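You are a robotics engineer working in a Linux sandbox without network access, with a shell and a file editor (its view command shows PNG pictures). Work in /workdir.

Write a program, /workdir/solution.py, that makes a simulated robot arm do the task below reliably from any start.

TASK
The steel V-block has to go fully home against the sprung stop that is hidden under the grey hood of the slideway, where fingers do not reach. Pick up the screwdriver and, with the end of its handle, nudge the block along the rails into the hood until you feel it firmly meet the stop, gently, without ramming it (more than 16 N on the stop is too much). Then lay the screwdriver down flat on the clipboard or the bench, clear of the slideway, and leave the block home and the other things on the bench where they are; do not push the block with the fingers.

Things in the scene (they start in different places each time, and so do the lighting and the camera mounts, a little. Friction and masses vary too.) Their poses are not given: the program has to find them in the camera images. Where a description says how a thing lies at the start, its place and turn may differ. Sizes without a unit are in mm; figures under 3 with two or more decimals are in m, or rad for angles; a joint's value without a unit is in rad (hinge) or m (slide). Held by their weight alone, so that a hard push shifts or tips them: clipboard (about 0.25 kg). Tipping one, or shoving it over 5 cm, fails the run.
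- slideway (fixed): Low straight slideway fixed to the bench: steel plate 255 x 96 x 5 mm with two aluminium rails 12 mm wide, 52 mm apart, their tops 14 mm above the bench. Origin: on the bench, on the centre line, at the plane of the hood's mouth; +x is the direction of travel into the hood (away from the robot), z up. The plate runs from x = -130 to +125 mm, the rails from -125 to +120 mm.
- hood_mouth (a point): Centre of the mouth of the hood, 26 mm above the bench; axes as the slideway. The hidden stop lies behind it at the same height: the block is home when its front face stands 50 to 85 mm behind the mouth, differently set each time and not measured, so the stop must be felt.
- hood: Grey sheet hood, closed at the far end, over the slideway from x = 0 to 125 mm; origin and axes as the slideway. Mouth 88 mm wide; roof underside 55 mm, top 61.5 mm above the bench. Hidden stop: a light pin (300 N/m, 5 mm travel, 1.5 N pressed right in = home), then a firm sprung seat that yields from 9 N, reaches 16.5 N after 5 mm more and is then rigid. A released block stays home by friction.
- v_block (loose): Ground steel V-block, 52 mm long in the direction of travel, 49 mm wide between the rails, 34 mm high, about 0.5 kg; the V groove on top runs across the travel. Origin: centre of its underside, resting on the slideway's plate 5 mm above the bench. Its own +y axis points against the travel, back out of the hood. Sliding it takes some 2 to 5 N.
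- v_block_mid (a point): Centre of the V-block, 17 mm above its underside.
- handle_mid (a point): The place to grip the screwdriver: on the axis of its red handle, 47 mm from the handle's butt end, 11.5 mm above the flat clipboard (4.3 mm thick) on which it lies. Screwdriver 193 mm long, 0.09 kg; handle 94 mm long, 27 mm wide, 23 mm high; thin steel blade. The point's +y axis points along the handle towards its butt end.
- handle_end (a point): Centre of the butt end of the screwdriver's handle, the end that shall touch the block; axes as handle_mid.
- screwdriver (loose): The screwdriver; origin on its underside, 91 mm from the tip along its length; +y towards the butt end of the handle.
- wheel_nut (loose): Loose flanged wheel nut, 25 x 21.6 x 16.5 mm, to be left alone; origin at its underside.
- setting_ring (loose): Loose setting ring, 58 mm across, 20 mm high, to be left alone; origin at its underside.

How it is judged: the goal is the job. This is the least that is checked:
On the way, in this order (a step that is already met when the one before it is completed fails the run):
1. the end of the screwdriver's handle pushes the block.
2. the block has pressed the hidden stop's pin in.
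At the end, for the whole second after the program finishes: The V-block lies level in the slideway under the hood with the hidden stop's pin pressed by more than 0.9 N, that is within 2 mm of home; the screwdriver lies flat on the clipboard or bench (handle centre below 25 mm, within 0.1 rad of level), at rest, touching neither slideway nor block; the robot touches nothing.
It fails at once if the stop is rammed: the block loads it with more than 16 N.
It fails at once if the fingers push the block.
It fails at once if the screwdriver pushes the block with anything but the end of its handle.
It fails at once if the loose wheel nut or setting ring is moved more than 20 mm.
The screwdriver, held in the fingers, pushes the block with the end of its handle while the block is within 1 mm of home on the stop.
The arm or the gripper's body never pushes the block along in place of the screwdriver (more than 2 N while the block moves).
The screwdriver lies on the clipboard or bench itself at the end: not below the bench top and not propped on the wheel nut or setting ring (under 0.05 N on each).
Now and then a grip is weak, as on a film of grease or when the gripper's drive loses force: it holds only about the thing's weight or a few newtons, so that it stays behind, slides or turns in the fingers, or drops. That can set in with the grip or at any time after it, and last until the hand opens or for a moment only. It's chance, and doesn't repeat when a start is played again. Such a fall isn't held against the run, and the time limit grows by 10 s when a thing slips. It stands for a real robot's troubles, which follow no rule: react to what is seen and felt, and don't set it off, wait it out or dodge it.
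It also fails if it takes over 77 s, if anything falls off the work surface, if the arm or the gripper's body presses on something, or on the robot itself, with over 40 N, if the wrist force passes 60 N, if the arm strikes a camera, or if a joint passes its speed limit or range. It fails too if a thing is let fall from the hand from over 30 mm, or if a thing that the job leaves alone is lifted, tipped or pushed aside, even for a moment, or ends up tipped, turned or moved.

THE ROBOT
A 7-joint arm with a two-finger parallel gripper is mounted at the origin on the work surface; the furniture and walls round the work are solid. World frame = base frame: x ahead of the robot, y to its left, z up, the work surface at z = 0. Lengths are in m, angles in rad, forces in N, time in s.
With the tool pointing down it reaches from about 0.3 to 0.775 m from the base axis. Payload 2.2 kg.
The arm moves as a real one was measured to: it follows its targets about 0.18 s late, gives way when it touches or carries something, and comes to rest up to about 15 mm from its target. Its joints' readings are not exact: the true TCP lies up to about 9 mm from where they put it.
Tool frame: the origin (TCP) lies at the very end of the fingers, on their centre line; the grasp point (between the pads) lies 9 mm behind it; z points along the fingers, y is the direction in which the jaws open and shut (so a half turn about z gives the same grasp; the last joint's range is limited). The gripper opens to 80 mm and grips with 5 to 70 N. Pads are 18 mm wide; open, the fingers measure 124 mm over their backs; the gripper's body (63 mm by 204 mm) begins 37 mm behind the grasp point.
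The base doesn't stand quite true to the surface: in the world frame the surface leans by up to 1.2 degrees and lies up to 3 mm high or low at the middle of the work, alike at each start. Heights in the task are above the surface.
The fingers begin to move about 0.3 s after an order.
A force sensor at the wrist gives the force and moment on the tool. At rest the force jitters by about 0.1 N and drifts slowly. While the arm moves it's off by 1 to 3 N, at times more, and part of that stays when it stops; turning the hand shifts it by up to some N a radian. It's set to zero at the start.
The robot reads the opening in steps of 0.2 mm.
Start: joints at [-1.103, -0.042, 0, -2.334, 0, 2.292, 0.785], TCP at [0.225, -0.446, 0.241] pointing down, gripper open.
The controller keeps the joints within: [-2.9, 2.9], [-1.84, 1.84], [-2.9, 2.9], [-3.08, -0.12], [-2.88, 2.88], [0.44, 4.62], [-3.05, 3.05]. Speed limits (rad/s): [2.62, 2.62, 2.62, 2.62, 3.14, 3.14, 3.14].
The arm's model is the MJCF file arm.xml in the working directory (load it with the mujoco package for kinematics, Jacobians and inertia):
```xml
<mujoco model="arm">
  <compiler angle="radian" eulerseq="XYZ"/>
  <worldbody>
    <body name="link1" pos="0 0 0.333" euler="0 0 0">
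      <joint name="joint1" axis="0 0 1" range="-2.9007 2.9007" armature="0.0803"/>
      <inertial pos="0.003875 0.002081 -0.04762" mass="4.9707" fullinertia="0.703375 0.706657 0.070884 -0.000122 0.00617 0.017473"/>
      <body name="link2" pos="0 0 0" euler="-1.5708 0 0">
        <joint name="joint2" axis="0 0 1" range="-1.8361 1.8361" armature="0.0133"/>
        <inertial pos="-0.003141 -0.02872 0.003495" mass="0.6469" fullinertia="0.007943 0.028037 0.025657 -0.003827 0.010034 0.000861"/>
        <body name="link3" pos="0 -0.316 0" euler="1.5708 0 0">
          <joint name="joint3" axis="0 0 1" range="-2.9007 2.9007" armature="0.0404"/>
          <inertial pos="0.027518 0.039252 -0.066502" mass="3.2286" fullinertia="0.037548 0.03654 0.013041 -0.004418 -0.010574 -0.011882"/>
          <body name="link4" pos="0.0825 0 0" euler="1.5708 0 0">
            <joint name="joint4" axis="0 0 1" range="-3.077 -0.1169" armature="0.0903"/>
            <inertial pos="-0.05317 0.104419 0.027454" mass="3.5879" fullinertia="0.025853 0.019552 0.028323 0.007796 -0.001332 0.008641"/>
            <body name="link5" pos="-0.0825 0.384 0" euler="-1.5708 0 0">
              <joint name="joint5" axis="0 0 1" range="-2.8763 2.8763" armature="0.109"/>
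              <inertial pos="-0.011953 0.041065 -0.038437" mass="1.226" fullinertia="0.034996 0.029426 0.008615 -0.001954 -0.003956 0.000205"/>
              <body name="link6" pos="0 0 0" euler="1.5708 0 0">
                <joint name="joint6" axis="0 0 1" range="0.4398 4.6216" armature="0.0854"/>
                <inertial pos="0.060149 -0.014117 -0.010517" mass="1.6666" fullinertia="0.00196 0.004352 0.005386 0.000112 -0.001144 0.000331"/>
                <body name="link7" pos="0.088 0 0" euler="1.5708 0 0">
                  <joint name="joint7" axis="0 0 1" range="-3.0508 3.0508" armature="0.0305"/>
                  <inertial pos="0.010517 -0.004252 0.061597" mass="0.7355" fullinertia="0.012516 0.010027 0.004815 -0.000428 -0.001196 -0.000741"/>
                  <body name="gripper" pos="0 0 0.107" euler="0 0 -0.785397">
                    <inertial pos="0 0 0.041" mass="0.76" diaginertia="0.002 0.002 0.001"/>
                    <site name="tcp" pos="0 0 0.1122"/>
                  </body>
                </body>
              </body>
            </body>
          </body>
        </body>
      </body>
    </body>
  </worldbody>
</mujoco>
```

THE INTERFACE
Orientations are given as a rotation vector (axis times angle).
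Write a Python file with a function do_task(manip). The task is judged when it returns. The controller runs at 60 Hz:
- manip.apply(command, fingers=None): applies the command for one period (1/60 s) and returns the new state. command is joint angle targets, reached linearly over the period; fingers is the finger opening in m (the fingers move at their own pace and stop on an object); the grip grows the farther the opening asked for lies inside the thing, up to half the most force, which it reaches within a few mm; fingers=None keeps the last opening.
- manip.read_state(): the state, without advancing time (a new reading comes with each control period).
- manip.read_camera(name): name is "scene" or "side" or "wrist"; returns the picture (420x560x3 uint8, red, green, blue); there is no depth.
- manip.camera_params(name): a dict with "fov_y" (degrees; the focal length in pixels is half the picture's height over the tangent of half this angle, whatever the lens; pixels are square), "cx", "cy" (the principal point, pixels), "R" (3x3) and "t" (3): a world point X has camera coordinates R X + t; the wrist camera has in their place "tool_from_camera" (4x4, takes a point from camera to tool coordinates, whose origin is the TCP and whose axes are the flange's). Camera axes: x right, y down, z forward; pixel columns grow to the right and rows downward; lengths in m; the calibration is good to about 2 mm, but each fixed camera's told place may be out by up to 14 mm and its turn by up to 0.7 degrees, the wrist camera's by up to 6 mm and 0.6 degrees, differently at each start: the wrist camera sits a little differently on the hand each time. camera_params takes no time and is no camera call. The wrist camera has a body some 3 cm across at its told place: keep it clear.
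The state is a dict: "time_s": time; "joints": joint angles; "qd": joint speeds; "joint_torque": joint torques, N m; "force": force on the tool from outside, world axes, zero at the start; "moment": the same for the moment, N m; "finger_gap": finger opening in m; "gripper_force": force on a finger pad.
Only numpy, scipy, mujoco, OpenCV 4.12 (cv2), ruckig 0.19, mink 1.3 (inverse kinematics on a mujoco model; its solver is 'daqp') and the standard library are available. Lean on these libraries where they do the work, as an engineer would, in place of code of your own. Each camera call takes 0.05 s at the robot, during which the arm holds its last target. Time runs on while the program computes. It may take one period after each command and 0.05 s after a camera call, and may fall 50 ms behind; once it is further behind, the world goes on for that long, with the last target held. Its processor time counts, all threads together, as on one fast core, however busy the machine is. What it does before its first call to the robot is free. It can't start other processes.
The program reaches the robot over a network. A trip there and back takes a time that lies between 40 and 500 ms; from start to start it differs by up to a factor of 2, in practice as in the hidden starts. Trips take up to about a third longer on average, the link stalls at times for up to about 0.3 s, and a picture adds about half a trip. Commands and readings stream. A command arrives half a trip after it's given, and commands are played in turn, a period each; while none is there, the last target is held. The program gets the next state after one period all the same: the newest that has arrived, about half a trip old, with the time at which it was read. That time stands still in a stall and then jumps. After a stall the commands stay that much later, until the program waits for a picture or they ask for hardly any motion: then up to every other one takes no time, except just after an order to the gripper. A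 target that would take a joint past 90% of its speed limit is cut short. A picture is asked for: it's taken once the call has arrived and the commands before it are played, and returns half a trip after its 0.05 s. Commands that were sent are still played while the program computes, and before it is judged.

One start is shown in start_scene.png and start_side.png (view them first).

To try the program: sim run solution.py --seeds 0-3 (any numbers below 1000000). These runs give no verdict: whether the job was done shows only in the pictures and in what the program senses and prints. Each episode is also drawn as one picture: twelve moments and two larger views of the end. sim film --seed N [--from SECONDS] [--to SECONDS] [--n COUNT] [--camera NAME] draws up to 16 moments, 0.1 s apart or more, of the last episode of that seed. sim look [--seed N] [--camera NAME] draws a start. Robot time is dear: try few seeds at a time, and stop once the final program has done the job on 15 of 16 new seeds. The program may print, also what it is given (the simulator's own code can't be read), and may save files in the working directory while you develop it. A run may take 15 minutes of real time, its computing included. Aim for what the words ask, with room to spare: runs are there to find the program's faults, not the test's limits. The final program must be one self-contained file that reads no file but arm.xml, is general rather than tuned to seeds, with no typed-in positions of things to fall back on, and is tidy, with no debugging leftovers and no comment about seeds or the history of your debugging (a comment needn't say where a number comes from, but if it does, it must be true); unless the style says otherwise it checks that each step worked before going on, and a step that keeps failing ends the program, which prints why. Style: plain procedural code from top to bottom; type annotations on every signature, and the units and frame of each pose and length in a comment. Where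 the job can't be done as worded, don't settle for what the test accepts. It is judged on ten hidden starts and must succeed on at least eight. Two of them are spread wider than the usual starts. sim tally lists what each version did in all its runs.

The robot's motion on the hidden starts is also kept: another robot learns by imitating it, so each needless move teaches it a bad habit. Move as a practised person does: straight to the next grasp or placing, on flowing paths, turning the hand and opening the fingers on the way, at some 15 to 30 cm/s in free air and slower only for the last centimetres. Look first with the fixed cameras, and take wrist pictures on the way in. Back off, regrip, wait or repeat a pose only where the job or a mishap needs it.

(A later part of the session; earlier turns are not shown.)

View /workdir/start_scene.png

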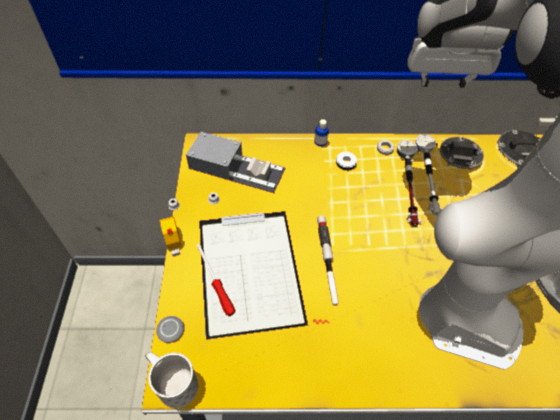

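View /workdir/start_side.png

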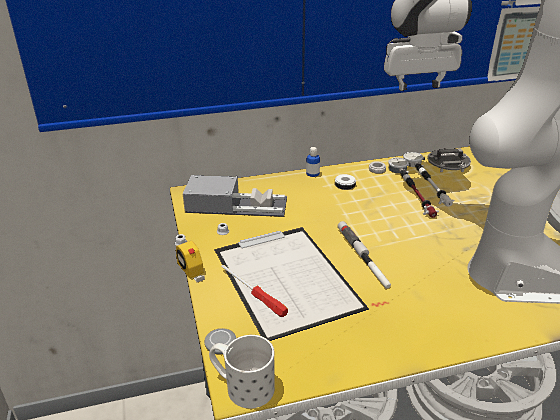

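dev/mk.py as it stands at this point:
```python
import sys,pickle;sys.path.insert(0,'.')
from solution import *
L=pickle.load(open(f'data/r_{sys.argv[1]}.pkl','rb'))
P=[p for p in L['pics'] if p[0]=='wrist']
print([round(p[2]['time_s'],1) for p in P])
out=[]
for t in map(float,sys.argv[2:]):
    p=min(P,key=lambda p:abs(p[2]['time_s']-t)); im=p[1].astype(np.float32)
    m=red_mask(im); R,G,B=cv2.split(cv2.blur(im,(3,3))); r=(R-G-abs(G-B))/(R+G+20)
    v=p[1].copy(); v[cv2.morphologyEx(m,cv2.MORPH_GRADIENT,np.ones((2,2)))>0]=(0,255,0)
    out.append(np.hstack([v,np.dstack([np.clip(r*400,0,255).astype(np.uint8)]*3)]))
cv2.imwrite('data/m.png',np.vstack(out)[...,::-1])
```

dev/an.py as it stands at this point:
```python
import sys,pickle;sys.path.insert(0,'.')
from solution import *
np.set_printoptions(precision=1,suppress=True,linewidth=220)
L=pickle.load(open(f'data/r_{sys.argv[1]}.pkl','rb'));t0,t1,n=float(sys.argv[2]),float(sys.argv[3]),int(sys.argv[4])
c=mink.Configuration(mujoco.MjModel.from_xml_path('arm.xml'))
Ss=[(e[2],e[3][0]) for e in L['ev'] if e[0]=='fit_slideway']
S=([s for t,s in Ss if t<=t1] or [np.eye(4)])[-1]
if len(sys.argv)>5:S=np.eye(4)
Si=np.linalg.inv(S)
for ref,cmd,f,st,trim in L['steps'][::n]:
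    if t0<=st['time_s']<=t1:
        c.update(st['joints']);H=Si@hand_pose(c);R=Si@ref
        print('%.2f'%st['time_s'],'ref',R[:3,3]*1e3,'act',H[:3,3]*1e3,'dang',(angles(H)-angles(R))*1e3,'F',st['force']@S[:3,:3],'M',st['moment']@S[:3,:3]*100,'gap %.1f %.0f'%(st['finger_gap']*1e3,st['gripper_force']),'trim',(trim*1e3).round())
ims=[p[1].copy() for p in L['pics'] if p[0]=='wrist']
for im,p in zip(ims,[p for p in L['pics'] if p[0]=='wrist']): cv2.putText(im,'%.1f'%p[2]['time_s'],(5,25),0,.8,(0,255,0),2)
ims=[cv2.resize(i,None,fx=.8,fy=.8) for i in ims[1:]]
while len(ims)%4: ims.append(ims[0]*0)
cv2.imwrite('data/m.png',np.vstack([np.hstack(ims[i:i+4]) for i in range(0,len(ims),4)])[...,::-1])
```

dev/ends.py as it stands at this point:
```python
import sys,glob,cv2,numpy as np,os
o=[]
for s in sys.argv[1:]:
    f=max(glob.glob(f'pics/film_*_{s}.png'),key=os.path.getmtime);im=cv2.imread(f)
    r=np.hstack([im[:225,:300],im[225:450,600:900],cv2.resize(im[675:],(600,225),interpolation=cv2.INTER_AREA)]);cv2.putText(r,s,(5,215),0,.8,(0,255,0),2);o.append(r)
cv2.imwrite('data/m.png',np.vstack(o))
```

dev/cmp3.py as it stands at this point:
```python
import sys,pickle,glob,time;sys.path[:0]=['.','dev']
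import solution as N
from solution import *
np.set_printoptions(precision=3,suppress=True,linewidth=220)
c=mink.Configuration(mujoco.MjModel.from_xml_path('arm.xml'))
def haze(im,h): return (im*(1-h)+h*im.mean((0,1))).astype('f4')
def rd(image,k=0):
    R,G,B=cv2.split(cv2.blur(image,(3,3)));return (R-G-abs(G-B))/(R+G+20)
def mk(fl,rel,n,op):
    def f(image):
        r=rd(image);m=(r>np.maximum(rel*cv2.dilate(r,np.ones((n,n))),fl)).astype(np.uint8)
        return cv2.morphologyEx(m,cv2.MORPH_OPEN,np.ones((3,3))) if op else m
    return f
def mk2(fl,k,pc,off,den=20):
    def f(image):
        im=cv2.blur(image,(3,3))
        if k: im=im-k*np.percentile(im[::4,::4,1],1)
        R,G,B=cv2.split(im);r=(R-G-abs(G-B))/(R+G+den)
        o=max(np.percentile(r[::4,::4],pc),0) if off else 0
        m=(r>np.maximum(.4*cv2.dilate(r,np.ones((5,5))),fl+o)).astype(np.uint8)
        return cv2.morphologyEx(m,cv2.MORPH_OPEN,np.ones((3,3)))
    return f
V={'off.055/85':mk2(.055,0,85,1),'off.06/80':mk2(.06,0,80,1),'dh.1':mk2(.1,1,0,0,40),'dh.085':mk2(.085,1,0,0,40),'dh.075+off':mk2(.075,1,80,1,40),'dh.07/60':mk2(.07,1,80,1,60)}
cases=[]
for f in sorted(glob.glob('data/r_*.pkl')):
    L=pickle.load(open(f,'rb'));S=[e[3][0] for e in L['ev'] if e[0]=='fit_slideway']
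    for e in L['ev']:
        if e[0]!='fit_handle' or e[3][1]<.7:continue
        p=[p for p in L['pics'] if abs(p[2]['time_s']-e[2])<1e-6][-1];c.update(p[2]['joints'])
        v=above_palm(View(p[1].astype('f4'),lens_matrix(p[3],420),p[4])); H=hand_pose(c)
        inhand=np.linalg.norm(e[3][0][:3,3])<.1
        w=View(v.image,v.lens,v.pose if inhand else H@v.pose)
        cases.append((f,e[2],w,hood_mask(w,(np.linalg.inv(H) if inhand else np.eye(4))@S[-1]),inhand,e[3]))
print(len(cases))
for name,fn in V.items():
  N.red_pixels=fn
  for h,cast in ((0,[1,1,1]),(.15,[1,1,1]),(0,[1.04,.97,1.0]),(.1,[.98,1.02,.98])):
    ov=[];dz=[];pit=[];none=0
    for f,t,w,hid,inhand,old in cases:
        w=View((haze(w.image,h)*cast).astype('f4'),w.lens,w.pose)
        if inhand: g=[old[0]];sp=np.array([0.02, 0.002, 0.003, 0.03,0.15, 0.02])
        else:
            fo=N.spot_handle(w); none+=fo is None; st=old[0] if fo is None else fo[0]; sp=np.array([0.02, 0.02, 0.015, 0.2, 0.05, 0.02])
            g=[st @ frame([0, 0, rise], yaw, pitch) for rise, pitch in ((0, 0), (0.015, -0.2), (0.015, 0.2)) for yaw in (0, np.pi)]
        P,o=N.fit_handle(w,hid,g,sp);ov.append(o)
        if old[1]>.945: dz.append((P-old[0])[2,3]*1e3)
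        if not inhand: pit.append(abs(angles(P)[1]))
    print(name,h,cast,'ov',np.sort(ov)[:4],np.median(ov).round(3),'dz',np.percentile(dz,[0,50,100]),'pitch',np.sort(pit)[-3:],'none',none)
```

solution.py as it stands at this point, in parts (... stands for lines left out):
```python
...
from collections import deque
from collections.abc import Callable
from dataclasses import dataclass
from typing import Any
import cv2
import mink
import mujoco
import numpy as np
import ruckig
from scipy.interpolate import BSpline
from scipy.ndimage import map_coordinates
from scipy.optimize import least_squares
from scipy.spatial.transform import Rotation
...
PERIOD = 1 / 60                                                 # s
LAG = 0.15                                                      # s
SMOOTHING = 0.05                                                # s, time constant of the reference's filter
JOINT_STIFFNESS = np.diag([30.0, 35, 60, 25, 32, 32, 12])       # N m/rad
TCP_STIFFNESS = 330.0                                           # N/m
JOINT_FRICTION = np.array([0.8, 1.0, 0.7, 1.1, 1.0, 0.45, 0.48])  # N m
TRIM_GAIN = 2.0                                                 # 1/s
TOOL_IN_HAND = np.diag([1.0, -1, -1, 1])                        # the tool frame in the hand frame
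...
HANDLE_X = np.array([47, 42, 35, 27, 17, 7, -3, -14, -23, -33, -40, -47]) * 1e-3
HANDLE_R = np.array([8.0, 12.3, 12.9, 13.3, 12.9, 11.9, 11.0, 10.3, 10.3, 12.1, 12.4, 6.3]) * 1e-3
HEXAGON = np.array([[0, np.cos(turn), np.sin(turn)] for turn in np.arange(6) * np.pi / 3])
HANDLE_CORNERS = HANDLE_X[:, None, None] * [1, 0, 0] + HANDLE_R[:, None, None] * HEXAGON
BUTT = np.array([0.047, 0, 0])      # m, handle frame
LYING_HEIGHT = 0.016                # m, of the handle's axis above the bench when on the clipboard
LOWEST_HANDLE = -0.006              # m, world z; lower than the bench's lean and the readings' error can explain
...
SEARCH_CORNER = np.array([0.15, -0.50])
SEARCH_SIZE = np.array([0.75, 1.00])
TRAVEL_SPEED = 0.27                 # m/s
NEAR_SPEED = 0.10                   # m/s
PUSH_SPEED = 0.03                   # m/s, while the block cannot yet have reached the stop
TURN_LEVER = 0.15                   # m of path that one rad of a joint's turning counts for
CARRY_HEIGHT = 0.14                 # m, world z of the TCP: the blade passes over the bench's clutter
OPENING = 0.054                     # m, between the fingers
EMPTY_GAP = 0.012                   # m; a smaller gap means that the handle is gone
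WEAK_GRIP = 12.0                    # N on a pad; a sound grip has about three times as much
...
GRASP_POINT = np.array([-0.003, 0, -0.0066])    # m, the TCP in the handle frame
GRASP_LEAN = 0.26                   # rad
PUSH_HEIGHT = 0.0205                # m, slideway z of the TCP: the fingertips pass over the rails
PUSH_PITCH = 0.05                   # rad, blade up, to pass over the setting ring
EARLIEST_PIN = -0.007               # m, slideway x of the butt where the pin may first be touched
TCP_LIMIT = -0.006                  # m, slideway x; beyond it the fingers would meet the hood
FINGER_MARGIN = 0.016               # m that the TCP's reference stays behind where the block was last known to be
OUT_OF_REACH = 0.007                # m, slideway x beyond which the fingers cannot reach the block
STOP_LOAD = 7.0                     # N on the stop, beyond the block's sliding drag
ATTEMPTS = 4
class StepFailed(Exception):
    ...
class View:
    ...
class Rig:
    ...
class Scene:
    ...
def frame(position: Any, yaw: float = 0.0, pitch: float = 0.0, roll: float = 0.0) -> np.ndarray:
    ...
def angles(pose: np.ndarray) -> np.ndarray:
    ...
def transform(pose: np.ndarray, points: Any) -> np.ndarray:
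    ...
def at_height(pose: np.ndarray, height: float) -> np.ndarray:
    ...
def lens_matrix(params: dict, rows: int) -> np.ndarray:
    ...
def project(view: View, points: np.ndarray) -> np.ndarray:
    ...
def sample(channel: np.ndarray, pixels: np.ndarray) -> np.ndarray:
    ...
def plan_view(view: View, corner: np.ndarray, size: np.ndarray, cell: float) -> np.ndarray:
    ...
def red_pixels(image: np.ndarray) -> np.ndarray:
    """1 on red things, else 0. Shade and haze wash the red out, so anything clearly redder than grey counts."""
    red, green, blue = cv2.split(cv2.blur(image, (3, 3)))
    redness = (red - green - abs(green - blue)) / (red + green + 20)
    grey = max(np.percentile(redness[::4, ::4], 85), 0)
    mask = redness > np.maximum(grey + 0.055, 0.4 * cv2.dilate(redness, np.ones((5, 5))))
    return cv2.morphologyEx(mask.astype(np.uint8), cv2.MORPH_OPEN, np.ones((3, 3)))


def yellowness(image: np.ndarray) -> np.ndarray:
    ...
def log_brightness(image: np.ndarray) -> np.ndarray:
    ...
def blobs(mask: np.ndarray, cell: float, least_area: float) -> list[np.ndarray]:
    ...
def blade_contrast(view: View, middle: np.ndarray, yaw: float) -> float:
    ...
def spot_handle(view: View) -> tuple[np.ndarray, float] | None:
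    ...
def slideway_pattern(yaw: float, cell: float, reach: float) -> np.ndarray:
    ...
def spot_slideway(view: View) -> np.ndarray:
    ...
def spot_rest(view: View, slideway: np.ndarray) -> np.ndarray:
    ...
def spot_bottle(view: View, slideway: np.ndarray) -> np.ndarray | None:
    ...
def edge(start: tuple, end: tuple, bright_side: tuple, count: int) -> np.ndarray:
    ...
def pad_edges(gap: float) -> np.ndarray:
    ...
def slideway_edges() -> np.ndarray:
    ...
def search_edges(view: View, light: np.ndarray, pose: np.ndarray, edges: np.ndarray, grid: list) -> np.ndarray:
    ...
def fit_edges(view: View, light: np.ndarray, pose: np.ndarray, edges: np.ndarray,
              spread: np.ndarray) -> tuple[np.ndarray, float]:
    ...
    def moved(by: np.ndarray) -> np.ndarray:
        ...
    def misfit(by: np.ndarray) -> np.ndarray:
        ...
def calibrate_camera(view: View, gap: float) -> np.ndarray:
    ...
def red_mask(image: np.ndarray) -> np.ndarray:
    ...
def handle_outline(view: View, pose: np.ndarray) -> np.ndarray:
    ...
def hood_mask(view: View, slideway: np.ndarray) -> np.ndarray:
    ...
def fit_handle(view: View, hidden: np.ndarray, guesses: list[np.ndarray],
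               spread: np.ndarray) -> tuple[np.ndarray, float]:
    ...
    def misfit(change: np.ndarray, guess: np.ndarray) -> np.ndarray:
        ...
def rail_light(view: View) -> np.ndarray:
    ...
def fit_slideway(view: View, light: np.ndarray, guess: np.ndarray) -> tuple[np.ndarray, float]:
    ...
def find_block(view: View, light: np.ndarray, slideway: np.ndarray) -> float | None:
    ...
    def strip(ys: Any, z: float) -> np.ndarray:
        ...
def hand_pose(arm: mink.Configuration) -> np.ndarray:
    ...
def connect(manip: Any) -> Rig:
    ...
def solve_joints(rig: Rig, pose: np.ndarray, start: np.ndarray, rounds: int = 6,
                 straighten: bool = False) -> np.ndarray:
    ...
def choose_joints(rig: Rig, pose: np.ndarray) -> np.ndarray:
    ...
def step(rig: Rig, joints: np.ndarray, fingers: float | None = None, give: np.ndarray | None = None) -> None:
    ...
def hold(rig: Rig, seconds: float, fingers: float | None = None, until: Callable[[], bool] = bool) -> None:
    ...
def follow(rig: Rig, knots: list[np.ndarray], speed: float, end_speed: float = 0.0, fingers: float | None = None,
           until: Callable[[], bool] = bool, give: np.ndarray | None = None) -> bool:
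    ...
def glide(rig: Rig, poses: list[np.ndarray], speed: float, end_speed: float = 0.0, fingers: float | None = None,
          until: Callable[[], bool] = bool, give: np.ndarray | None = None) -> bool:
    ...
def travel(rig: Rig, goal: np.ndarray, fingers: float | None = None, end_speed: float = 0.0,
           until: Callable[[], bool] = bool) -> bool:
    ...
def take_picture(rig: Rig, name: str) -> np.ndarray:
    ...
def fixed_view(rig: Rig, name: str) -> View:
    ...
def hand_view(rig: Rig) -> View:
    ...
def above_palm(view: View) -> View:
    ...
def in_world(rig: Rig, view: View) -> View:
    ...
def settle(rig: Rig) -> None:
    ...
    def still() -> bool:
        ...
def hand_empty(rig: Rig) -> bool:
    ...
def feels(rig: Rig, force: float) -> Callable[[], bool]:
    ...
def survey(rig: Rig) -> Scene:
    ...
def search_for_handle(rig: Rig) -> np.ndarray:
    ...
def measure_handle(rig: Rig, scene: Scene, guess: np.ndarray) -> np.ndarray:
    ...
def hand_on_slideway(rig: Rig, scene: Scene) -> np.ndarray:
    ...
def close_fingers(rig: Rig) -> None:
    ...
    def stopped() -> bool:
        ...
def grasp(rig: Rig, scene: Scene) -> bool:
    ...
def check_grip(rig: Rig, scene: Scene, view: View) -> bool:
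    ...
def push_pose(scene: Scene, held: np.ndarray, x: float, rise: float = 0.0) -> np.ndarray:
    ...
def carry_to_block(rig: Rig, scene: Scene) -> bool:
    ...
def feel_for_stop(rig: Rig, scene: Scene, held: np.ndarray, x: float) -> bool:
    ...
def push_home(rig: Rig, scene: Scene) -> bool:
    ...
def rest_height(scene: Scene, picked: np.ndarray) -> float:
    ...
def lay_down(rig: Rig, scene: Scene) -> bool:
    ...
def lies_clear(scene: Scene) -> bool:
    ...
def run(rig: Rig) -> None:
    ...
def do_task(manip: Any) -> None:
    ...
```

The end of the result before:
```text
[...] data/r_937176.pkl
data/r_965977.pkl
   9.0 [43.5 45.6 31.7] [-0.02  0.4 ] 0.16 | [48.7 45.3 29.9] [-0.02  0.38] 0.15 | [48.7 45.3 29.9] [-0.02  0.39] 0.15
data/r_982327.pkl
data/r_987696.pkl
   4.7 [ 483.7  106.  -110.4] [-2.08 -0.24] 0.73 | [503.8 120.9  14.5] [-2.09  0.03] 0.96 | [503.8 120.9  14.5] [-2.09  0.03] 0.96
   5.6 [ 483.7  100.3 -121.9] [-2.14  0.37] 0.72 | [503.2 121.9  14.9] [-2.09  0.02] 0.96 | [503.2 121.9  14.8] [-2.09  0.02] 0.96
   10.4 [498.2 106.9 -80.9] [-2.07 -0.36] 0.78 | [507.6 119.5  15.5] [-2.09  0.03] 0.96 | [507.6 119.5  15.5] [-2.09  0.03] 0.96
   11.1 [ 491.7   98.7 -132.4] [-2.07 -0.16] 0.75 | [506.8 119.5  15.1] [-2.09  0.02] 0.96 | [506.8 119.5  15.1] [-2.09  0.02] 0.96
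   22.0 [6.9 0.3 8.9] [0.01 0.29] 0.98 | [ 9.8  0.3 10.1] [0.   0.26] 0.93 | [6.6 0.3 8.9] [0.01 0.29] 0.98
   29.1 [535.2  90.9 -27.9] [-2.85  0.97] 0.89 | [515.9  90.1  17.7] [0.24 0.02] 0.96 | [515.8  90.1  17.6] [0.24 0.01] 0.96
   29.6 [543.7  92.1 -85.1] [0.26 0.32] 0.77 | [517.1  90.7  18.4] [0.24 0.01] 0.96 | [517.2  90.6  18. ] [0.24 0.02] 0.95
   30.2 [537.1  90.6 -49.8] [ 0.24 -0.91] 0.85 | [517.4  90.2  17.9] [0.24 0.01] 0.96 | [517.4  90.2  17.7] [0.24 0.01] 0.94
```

```bash
cd /workdir && python dev/mk.py 987696 22.0 && cp data/m.png data/m2.png && python dev/mk.py 801245 10.1 && python - <<'E'
import sys,pickle;sys.path.insert(0,'.')
from solution import *
L=pickle.load(open('data/r_017739.pkl','rb'));p=L['pics'][1][3]
im=cv2.imread('data/look/side_155.png')[...,::-1]
v=View(im.astype('f4'),lens_matrix(p,420),np.linalg.inv(np.vstack([np.column_stack([p['R'],p['t']]),[0,0,0,1]])))
pl=plan_view(v,np.append(SEARCH_CORNER,.016),SEARCH_SIZE,.002);m=red_pixels(pl)
a=np.hstack([pl[300:405,100:240],np.dstack([m[300:405,100:240]*255]*3)]).astype(np.uint8)
cv2.imwrite('data/m.png',np.vstack([cv2.imread('data/m2.png'),cv2.imread('data/m.png'),cv2.resize(a,None,fx=4,fy=4,interpolation=0)[...,::-1]]))
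E
```

View /workdir/data/m.png

```text
[0.4, 4.7, 5.6, 9.3, 10.4, 11.1, 16.6, 19.3, 20.4, 22.0, 29.1, 29.6, 30.2]
[0.4, 4.3, 10.1, 12.8, 14.6, 22.5]
```

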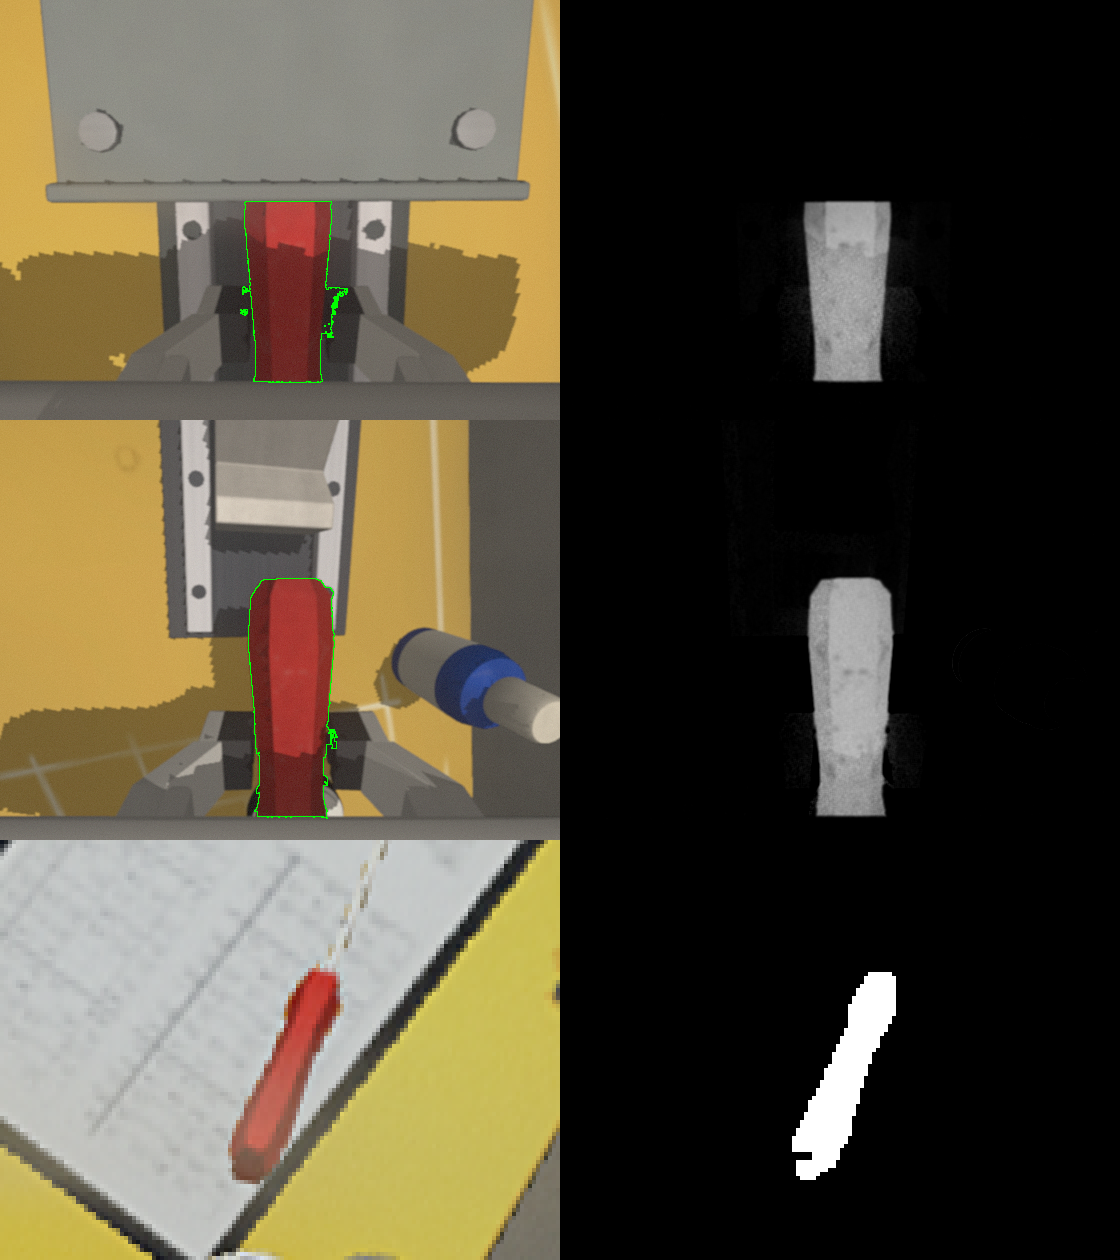

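```bash
cd /workdir && python - <<'E'
s=open('dev/cmp3.py').read()
a=s.index("V={");b=s.index("cases=[]")
s=s[:a]+'''def mk3(fl,rel,n,den=20,near=0):
    def f(image):
        R,G,B=cv2.split(cv2.blur(image,(3,3)));r=(R-G-abs(G-B))/(R+G+den)
        o=max(np.percentile(r[::4,::4],85),0)
        t=np.maximum(rel*cv2.dilate(r,np.ones((n,n))),fl+o)
        if near:t=np.maximum(t,near*cv2.dilate(r,np.ones((5,5))))
        return cv2.morphologyEx((r>t).astype(np.uint8),cv2.MORPH_OPEN,np.ones((3,3)))
    return f
V={'now':N.red_pixels,'.25/31':mk3(.055,.25,31),'.3/31':mk3(.055,.3,31),'.3/21':mk3(.055,.3,21),'.25/31 d50':mk3(.045,.25,31,50),'.25/41 near':mk3(.055,.25,41,20,.4),'.3/31 near':mk3(.055,.3,31,20,.4)}
'''+s[b:]
s=s.replace("if old[1]>.945: dz.append((P-old[0])[2,3]*1e3)","if inhand: dz.append(abs(P-old[0])[:3,3].max()*1e3)").replace("np.percentile(dz,[0,50,100])","np.percentile(dz,[50,90,100])")
open('dev/cmp3.py','w').write(s)
E
python dev/cmp3.py
```

```text
107
now 0 [1, 1, 1] ov [0.928 0.946 0.949 0.95 ] 0.964 dz [0.167 1.144 2.994] pitch [0.034 0.039 0.065] none 0
now 0.15 [1, 1, 1] ov [0.943 0.949 0.951 0.953] 0.967 dz [0.075 0.453 2.456] pitch [0.034 0.04  0.065] none 0
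now 0 [1.04, 0.97, 1.0] ov [0.928 0.947 0.949 0.95 ] 0.965 dz [0.182 1.657 4.214] pitch [0.036 0.047 0.063] none 0
now 0.1 [0.98, 1.02, 0.98] ov [0.841 0.859 0.862 0.905] 0.966 dz [0.067 0.383 2.429] pitch [0.056 0.063 0.091] none 0
.25/31 0 [1, 1, 1] ov [0.949 0.952 0.952 0.953] 0.966 dz [0.189 0.681 3.613] pitch [0.033 0.046 0.069] none 0
.25/31 0.15 [1, 1, 1] ov [0.931 0.941 0.948 0.949] 0.967 dz [0.126 0.56  2.482] pitch [0.035 0.045 0.069] none 0
.25/31 0 [1.04, 0.97, 1.0] ov [0.947 0.948 0.951 0.953] 0.967 dz [0.412 1.203 3.236] pitch [0.035 0.057 0.069] none 0
.25/31 0.1 [0.98, 1.02, 0.98] ov [0.842 0.858 0.862 0.895] 0.966 dz [0.076 0.475 2.445] pitch [0.071 0.077 0.104] none 0
.3/31 0 [1, 1, 1] ov [0.943 0.95  0.952 0.953] 0.967 dz [0.15  0.553 2.482] pitch [0.036 0.036 0.064] none 0
.3/31 0.15 [1, 1, 1] ov [0.923 0.925 0.936 0.948] 0.967 dz [0.112 0.384 2.445] pitch [0.032 0.043 0.068] none 0
.3/31 0 [1.04, 0.97, 1.0] ov [0.951 0.952 0.953 0.953] 0.966 dz [0.199 0.712 2.621] pitch [0.037 0.048 0.068] none 0
.3/31 0.1 [0.98, 1.02, 0.98] ov [0.832 0.85  0.853 0.884] 0.967 dz [0.07  0.504 2.429] pitch [0.041 0.043 0.063] none 0
.3/21 0 [1, 1, 1] ov [0.95  0.952 0.953 0.953] 0.967 dz [0.162 0.56  2.482] pitch [0.034 0.048 0.064] none 0
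.3/21 0.15 [1, 1, 1] ov [0.929 0.937 0.946 0.951] 0.967 dz [0.079 0.4   2.445] pitch [0.035 0.043 0.071] none 0
.3/21 0 [1.04, 0.97, 1.0] ov [0.949 0.951 0.952 0.953] 0.967 dz [0.227 0.861 6.47 ] pitch [0.035 0.049 0.068] none 0
.3/21 0.1 [0.98, 1.02, 0.98] ov [0.84  0.853 0.857 0.889] 0.966 dz [0.076 0.419 2.445] pitch [0.062 0.091 0.116] none 0
.25/31 d50 0 [1, 1, 1] ov [0.949 0.952 0.953 0.953] 0.967 dz [0.169 0.62  4.044] pitch [0.034 0.055 0.069] none 0
.25/31 d50 0.15 [1, 1, 1] ov [0.935 0.941 0.945 0.949] 0.967 dz [0.126 0.488 2.482] pitch [0.034 0.045 0.067] none 0
.25/31 d50 0 [1.04, 0.97, 1.0] ov [0.948 0.949 0.952 0.953] 0.967 dz [0.321 1.129 2.517] pitch [0.038 0.056 0.069] none 0
.25/31 d50 0.1 [0.98, 1.02, 0.98] ov [0.848 0.855 0.875 0.905] 0.966 dz [0.075 0.475 2.445] pitch [0.066 0.106 0.111] none 0
.25/41 near 0 [1, 1, 1] ov [0.95  0.952 0.952 0.952] 0.967 dz [0.138 0.515 3.627] pitch [0.035 0.039 0.065] none 0
.25/41 near 0.15 [1, 1, 1] ov [0.93  0.936 0.943 0.951] 0.967 dz [0.075 0.453 2.456] pitch [0.033 0.037 0.065] none 0
.25/41 near 0 [1.04, 0.97, 1.0] ov [0.947 0.95  0.952 0.953] 0.967 dz [0.176 0.688 2.517] pitch [0.036 0.048 0.063] none 0
.25/41 near 0.1 [0.98, 1.02, 0.98] ov [0.839 0.855 0.855 0.892] 0.966 dz [0.067 0.383 2.429] pitch [0.063 0.077 0.11 ] none 0
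.3/31 near 0 [1, 1, 1] ov [0.943 0.95  0.952 0.953] 0.967 dz [0.138 0.442 2.482] pitch [0.035 0.039 0.065] none 0
.3/31 near 0.15 [1, 1, 1] ov [0.923 0.925 0.936 0.948] 0.967 dz [0.07  0.453 2.456] pitch [0.035 0.043 0.065] none 0
.3/31 near 0 [1.04, 0.97, 1.0] ov [0.95  0.952 0.953 0.953] 0.967 dz [0.176 0.631 3.172] pitch [0.037 0.047 0.063] none 0
.3/31 near 0.1 [0.98, 1.02, 0.98] ov [0.834 0.851 0.859 0.883] 0.966 dz [0.067 0.416 2.429] pitch [0.055 0.063 0.098] none 0
```

```bash
cd /workdir && sed -i 's/0.4 \* cv2.dilate(redness, np.ones((5, 5))))/0.3 * cv2.dilate(redness, np.ones((31, 31))))  # the latter rules out glare/' solution.py && sed -n 164,172p solution.py; awk 'length>120' solution.py; python dev/cmp2.py | grep -v '^data/r_' | cut -c1-200; python dev/an.py 987696 7.0 8.4 4 w | sed 's/dang.*F \[/F [/; s/trim.*//'
```

```text
def red_pixels(image: np.ndarray) -> np.ndarray:
    """1 on red things, else 0. Shade and haze wash the red out, so anything clearly redder than grey counts."""
    red, green, blue = cv2.split(cv2.blur(image, (3, 3)))
    redness = (red - green - abs(green - blue)) / (red + green + 20)
    grey = max(np.percentile(redness[::4, ::4], 85), 0)
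    mask = redness > np.maximum(grey + 0.055, 0.3 * cv2.dilate(redness, np.ones((31, 31))))  # the latter rules out glare
    return cv2.morphologyEx(mask.astype(np.uint8), cv2.MORPH_OPEN, np.ones((3, 3)))


    mask = redness > np.maximum(grey + 0.055, 0.3 * cv2.dilate(redness, np.ones((31, 31))))  # the latter rules out glare
data/look/scene_146.png slide/bottle [ 0.575 -0.23   0.   ] [ 0.575 -0.23   0.   ] [-0.051 -0.143  0.052] None
data/look/scene_146.png slide/bottle [ 0.575 -0.23   0.   ] [ 0.575 -0.23   0.   ] [-0.049 -0.144  0.052] None
data/look/side_155.png 0 (array([0.496, 0.206, 0.016]), np.float64(-1.1694806058731766), np.float64(1.3610226797415745)) (array([0.492, 0.215, 0.016]), np.float64(-1.1959475211421504), np.float64(0.12
data/look/side_155.png 0.12 (array([0.496, 0.206, 0.016]), np.float64(-1.1694806058731766), np.float64(1.3610226797415745)) (array([0.493, 0.214, 0.016]), np.float64(-1.195946610685905), np.float64(0.
data/look/side_159.png 0 None (array([0.453, 0.253, 0.016]), np.float64(-1.1554435724530434), np.float64(1.673495386121075))
data/look/side_159.png 0.12 None (array([0.453, 0.254, 0.016]), np.float64(-1.1603955107856403), np.float64(1.3923103884215575))
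120
7.06 ref [504.6 124.2   7. ] act [504.1 124.1   7.2] F [ 0.7  0.5 -0.2] M [ 34.1 -23.5   1.8] gap 54.1 0 
7.12 ref [504.6 124.2   7. ] act [504.1 124.1   6.8] F [0.1 0.5 0.5] M [ 28.8 -23.4   1. ] gap 54.1 0 
7.20 ref [504.6 124.2   7. ] act [504.1 124.    6.8] F [0.1 0.2 0.7] M [ 28.6 -23.1   0.8] gap 54.1 0 
7.26 ref [504.6 124.2   7. ] act [504.1 124.1   6.8] F [0.2 0.4 0.7] M [ 28.9 -23.5   1.6] gap 54.1 0 
7.33 ref [504.6 124.2   7. ] act [504.1 124.    6.8] F [0.4 0.1 0.6] M [ 26.9 -29.8   2.3] gap 52.4 0 
7.39 ref [504.6 124.2   7. ] act [504.1 123.9   6.8] F [0.3 0.2 0.5] M [ 28.3 -27.6   3. ] gap 47.8 0 
7.46 ref [504.6 124.2   7. ] act [504.1 123.9   6.8] F [0.3 0.3 0.2] M [ 30.2 -25.5   0.6] gap 41.6 0 
7.53 ref [504.6 124.2   7. ] act [504.1 123.9   6.8] F [0.2 0.3 0. ] M [ 33.2 -24.3   0.4] gap 34.9 0 
7.59 ref [504.6 124.2   7. ] act [504.1 123.9   6.8] F [-0.7  0.2  0.4] M [ 35.8 -10.5  -3. ] gap 28.3 0 
7.66 ref [504.6 124.2   7. ] act [504.1 123.9   6.8] F [-0.4  0.6  1.5] M [33.3 -7.8 -3.5] gap 24.8 35 
7.73 ref [504.6 124.2   7. ] act [504.1 123.9   6.8] F [-0.3  0.6  1.5] M [30.6 -7.8 -3.8] gap 24.8 35 
7.78 ref [504.7 124.3   7.6] act [504.1 123.9   6.8] F [-0.4  0.5  1.4] M [31.7 -7.9 -3.6] gap 24.8 35 
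7.87 ref [504.9 124.3  10.3] act [504.1 123.9   6.8] F [ 0.3  0.5 -0.1] M [ 36.9 -26.1   1.3] gap 25.6 5 
7.92 ref [505.4 124.4  15.6] act [504.1 123.9   6.8] F [0.2 0.6 0.1] M [ 36.  -26.4   0.2] gap 25.8 2 
8.00 ref [505.9 124.6  23.5] act [504.3 124.    7.1] F [-0.2  0.8 -0.7] M [ 38.1 -17.4  -3. ] gap 25.8 2 
8.07 ref [506.6 124.7  34.2] act [505.1 124.1   9.3] F [-0.6  1.6 -1.1] M [ 39.9 -19.5  -1.6] gap 25.8 2 
8.12 ref [507.1 124.6  47.4] act [506.2 124.2  13.6] F [-0.1  1.6 -2.6] M [ 40.7 -17.5  -0.6] gap 25.8 2 
8.20 ref [507.4 124.   63.3] act [508.  124.3  23. ] F [-2.4  0.1  0.1] M [46.5  9.  -8.5] gap 18.7 2 
8.26 ref [507.4 122.7  76.4] act [509.9 124.7  33.6] F [ 0.3  0.7 -1.4] M [ 36.1 -23.8   0.3] gap 7.5 0 
8.33 ref [507.4 122.7  77. ] act [512.6 124.7  50.4] F [-0.5  2.3 -1.2] M [ 35.  -25.1   0.4] gap 1.5 0 
8.40 ref [507.6 122.7  79.7] act [514.7 123.8  67.3] F [2.1 3.5 1.7] M [ 33.7 -29.1   2.1] gap 0.4 0
```

```bash
cd /workdir && python - <<'E'
s=open('solution.py').read()
s=s.replace("""    mask = redness > np.maximum(grey + 0.055, 0.3 * cv2.dilate(redness, np.ones((31, 31))))  # the latter rules out glare
    return cv2.morphologyEx(mask.astype(np.uint8), cv2.MORPH_OPEN, np.ones((3, 3)))""","""    glare = 0.3 * cv2.dilate(redness, np.ones((31, 31)))
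    mask = (redness > np.maximum(grey + 0.055, glare)).astype(np.uint8)
    return cv2.morphologyEx(mask, cv2.MORPH_OPEN, np.ones((3, 3)))""")
open('solution.py','w').write(s)
E
awk 'length>120' solution.py; sim run solution.py --seeds 400-403 | grep -v drawn
```

```text
seed 400: ran (22.31 s, 0.45 s of it while the program computed)
  peaks (forces smoothed over 0.04 s; joint_speed as a share of its limit): {'wrist_N': 12.37, 'joint_speed': 0.3}
  printed:
    felt the stop 2 mm behind the mouth: 11.7 N, 4.7 N of it drag
    the block is home and the screwdriver is laid down
seed 401: ran (23.46 s, 0.49 s of it while the program computed)
  peaks (forces smoothed over 0.04 s; joint_speed as a share of its limit): {'wrist_N': 12.16, 'joint_speed': 0.46}
  printed:
    felt the stop 3 mm behind the mouth: 11.0 N, 4.0 N of it drag
    the block is home and the screwdriver is laid down
seed 402: ran (23.37 s, 0.56 s of it while the program computed)
  peaks (forces smoothed over 0.04 s; joint_speed as a share of its limit): {'wrist_N': 10.76, 'joint_speed': 0.55}
  printed:
    felt the stop 19 mm behind the mouth: 9.5 N, 2.4 N of it drag
    the block is home and the screwdriver is laid down
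seed 403: ran (22.55 s, 0.44 s of it while the program computed)
  peaks (forces smoothed over 0.04 s; joint_speed as a share of its limit): {'wrist_N': 11.29, 'joint_speed': 0.55}
  printed:
    felt the stop 6 mm behind the mouth: 10.2 N, 3.1 N of it drag
    the block is home and the screwdriver is laid down
4 run
```

```bash
cd /workdir && sim run solution.py --seeds 404-407 | grep -v drawn; python dev/ends.py 400 401 402 403 404 405 406 407; sim tally | tail -1
```

View /workdir/data/m.png

```text
seed 404: ran (23.57 s, 0.26 s of it while the program computed)
  peaks (forces smoothed over 0.04 s; joint_speed as a share of its limit): {'wrist_N': 12.24, 'joint_speed': 0.48}
  printed:
    felt the stop 10 mm behind the mouth: 11.2 N, 4.2 N of it drag
    the block is home and the screwdriver is laid down
seed 405: ran (21.87 s, 0.42 s of it while the program computed)
  peaks (forces smoothed over 0.04 s; joint_speed as a share of its limit): {'wrist_N': 10.63, 'joint_speed': 0.51}
  printed:
    felt the stop 0 mm behind the mouth: 9.9 N, 2.8 N of it drag
    the block is home and the screwdriver is laid down
seed 406: ran (25.3 s, 0.33 s of it while the program computed)
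  peaks (forces smoothed over 0.04 s; joint_speed as a share of its limit): {'wrist_N': 12.46, 'joint_speed': 0.48}
  printed:
    felt the stop 26 mm behind the mouth: 11.3 N, 4.2 N of it drag
    the block is home and the screwdriver is laid down
seed 407: ran (24.24 s, 0.52 s of it while the program computed)
  peaks (forces smoothed over 0.04 s; joint_speed as a share of its limit): {'wrist_N': 10.98, 'joint_speed': 0.53}
  printed:
    felt the stop 20 mm behind the mouth: 9.9 N, 2.8 N of it drag
    the block is home and the screwdriver is laid down
4 run
version 19, solution.py as it stands: 8 runs, on seeds 400-407; peak wrist force 12 N, highest fall 0 mm, largest shift of a thing to be left alone 0 mm
```

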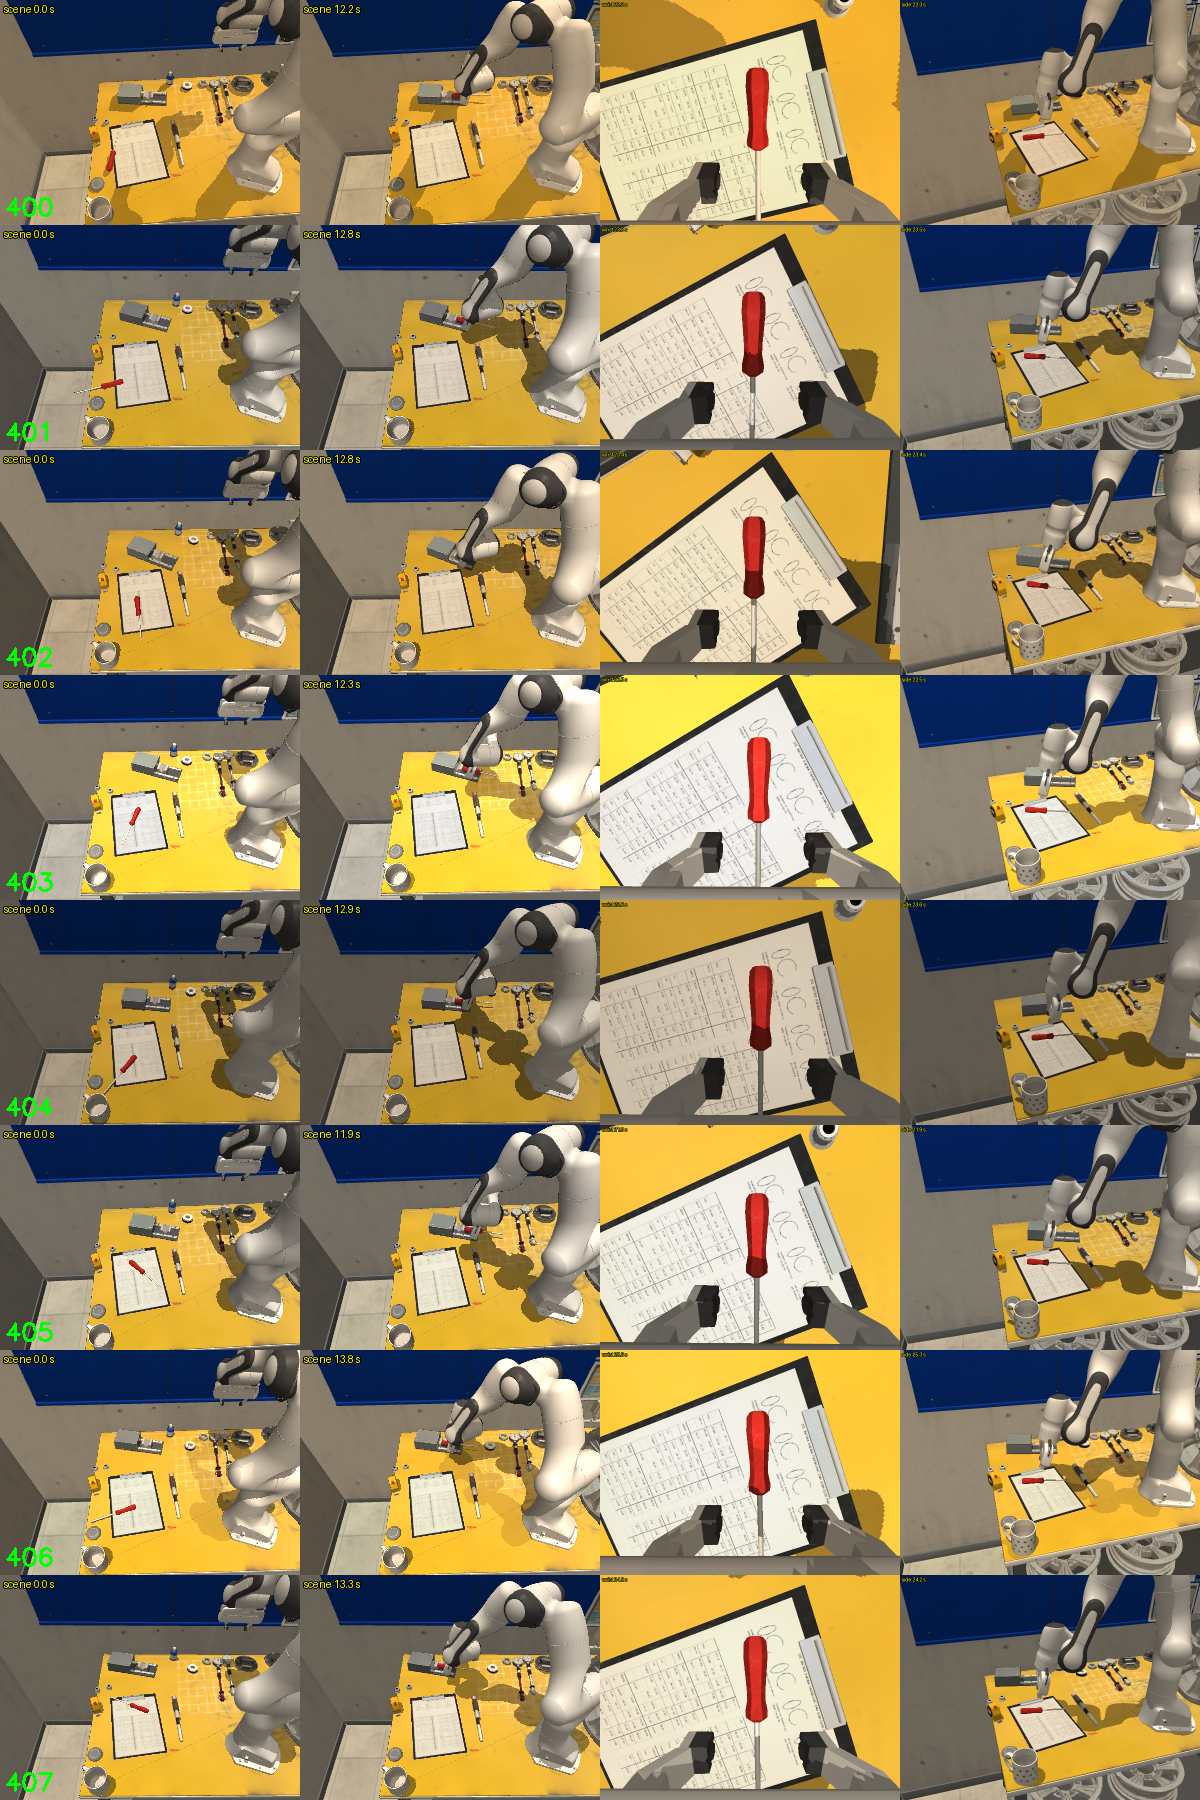

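```bash
cd /workdir && sim run solution.py --seeds 408-411 | grep -v drawn
```

```text
seed 408: ran (23.17 s, 0.5 s of it while the program computed)
  peaks (forces smoothed over 0.04 s; joint_speed as a share of its limit): {'wrist_N': 11.58, 'joint_speed': 0.58}
  printed:
    felt the stop 13 mm behind the mouth: 10.8 N, 3.7 N of it drag
    the block is home and the screwdriver is laid down
seed 409: ran (25.66 s, 0.51 s of it while the program computed)
  peaks (forces smoothed over 0.04 s; joint_speed as a share of its limit): {'wrist_N': 11.0, 'joint_speed': 0.32}
  printed:
    felt the stop 34 mm behind the mouth: 10.5 N, 3.5 N of it drag
    the block is home and the screwdriver is laid down
seed 410: ran (25.42 s, 0.32 s of it while the program computed)
  peaks (forces smoothed over 0.04 s; joint_speed as a share of its limit): {'wrist_N': 12.46, 'joint_speed': 0.55}
  printed:
    felt the stop 0 mm behind the mouth: 11.4 N, 4.4 N of it drag
    the block is home and the screwdriver is laid down
seed 411: ran (23.88 s, 0.54 s of it while the program computed)
  peaks (forces smoothed over 0.04 s; joint_speed as a share of its limit): {'wrist_N': 12.34, 'joint_speed': 0.38}
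  printed:
    felt the stop 24 mm behind the mouth: 10.4 N, 3.4 N of it drag
    the block is home and the screwdriver is laid down
4 run
```

```bash
cd /workdir && sim run solution.py --seeds 412-415 | grep -v drawn; python dev/ends.py 408 409 410 411 412 413 414 415; sim tally | tail -6
```

View /workdir/data/m.png

```text
seed 412: ran (23.37 s, 0.52 s of it while the program computed)
  peaks (forces smoothed over 0.04 s; joint_speed as a share of its limit): {'wrist_N': 11.53, 'joint_speed': 0.39}
  printed:
    felt the stop 21 mm behind the mouth: 10.5 N, 3.5 N of it drag
    the block is home and the screwdriver is laid down
seed 413: ran (25.08 s, 0.52 s of it while the program computed)
  peaks (forces smoothed over 0.04 s; joint_speed as a share of its limit): {'wrist_N': 12.0, 'joint_speed': 0.54}
  printed:
    felt the stop 30 mm behind the mouth: 10.6 N, 3.5 N of it drag
    the block is home and the screwdriver is laid down
seed 414: ran (25.7 s, 0.75 s of it while the program computed)
  peaks (forces smoothed over 0.04 s; joint_speed as a share of its limit): {'wrist_N': 10.77, 'joint_speed': 0.28}
  printed:
    felt the stop 17 mm behind the mouth: 9.8 N, 2.8 N of it drag
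    the block is home and the screwdriver is laid down
seed 415: ran (23.22 s, 0.53 s of it while the program computed)
  peaks (forces smoothed over 0.04 s; joint_speed as a share of its limit): {'wrist_N': 11.19, 'joint_speed': 0.43}
  printed:
    felt the stop 23 mm behind the mouth: 10.1 N, 3.1 N of it drag
    the block is home and the screwdriver is laid down
4 run
version 14, dev/logged.py: 1 runs, on seeds 8; peak wrist force 12 N, highest fall 3 mm, largest shift of a thing to be left alone 0 mm
version 15, solution.py: 4 runs, on seeds 200-203; peak wrist force 22 N, highest fall 0 mm, largest shift of a thing to be left alone 0 mm
version 16, dev/logged.py: 1 runs, on seeds 203; peak wrist force 57 N, highest fall 0 mm, largest shift of a thing to be left alone 0 mm
version 17, solution.py: 12 runs, on seeds 300-311; peak wrist force 14 N, highest fall 0 mm, largest shift of a thing to be left alone 0 mm
version 18, dev/logged.py: 1 runs, on seeds 309; peak wrist force 12 N, highest fall 0 mm, largest shift of a thing to be left alone 0 mm
version 19, solution.py as it stands: 16 runs, on seeds 400-415; peak wrist force 12 N, highest fall 1 mm, largest shift of a thing to be left alone 0 mm
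```

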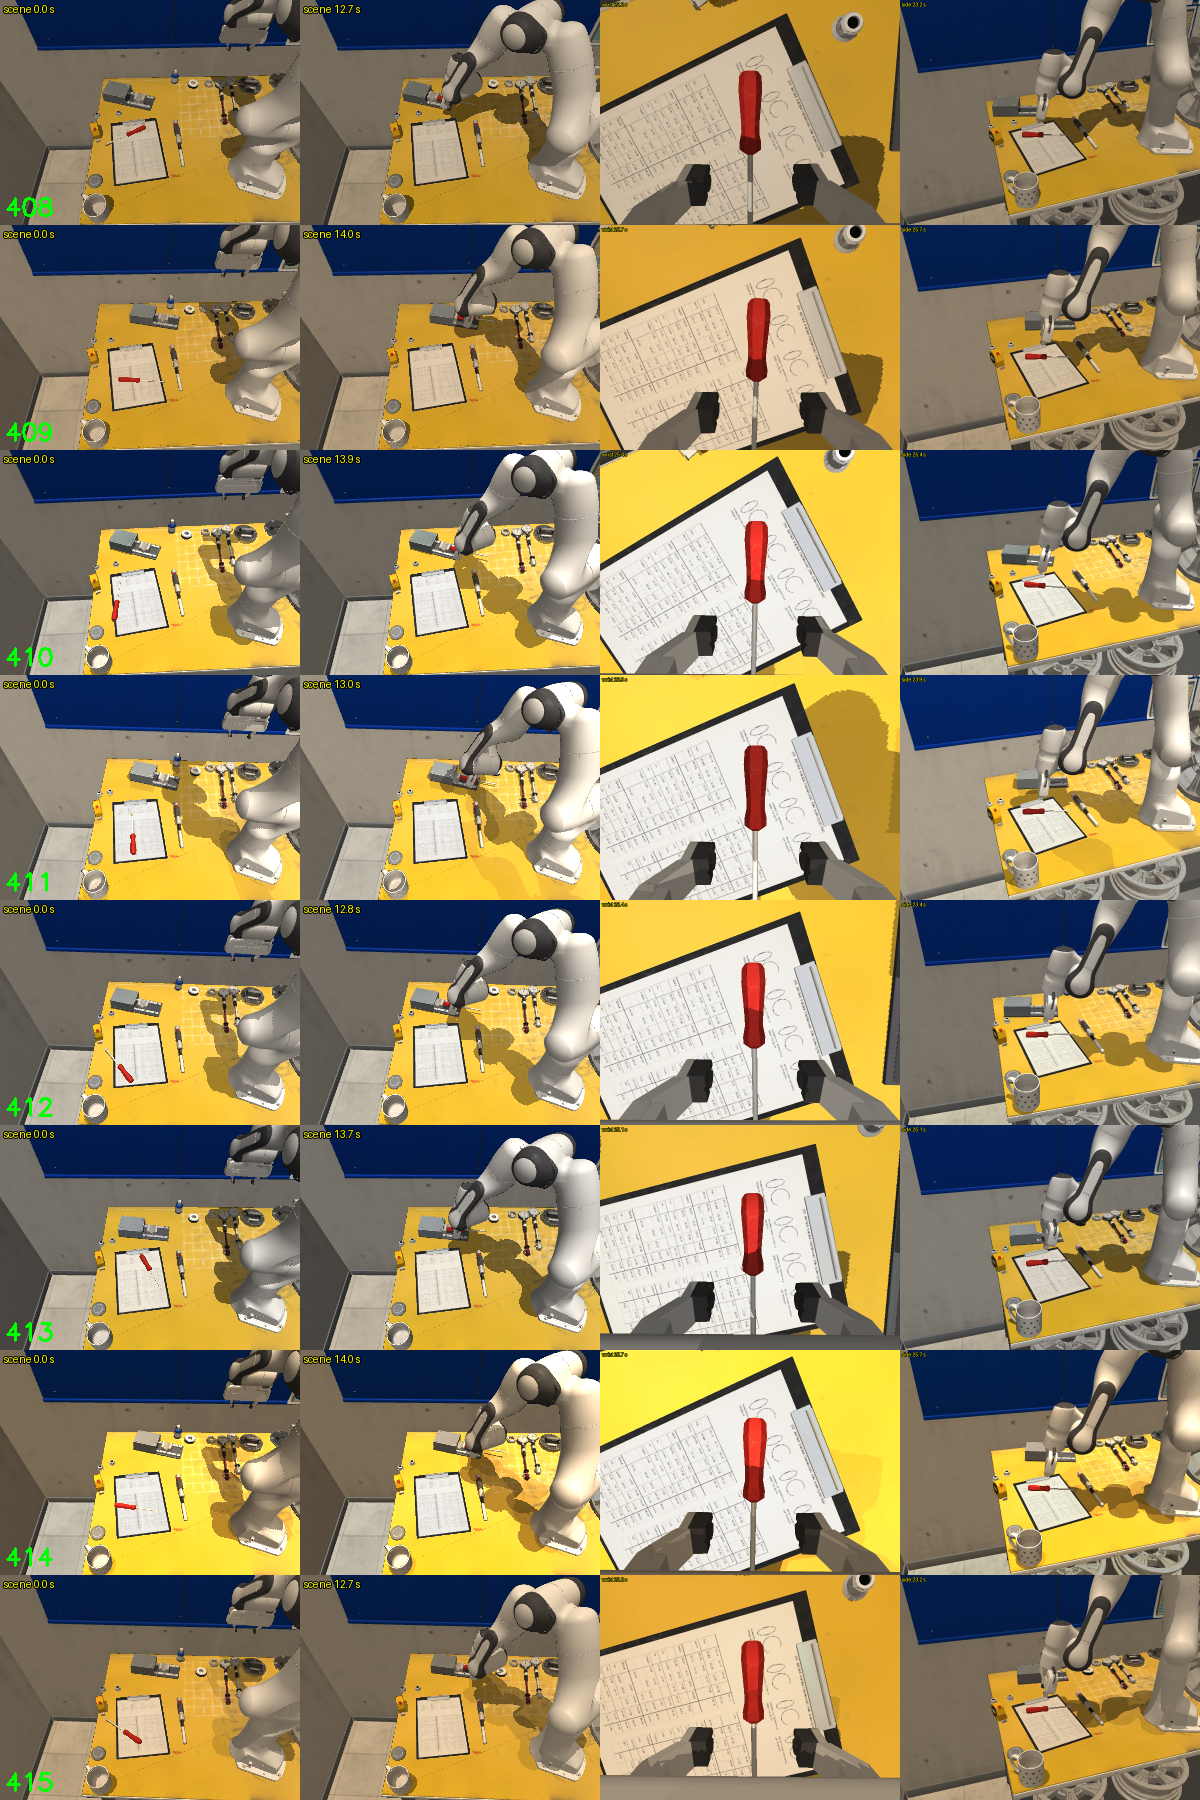

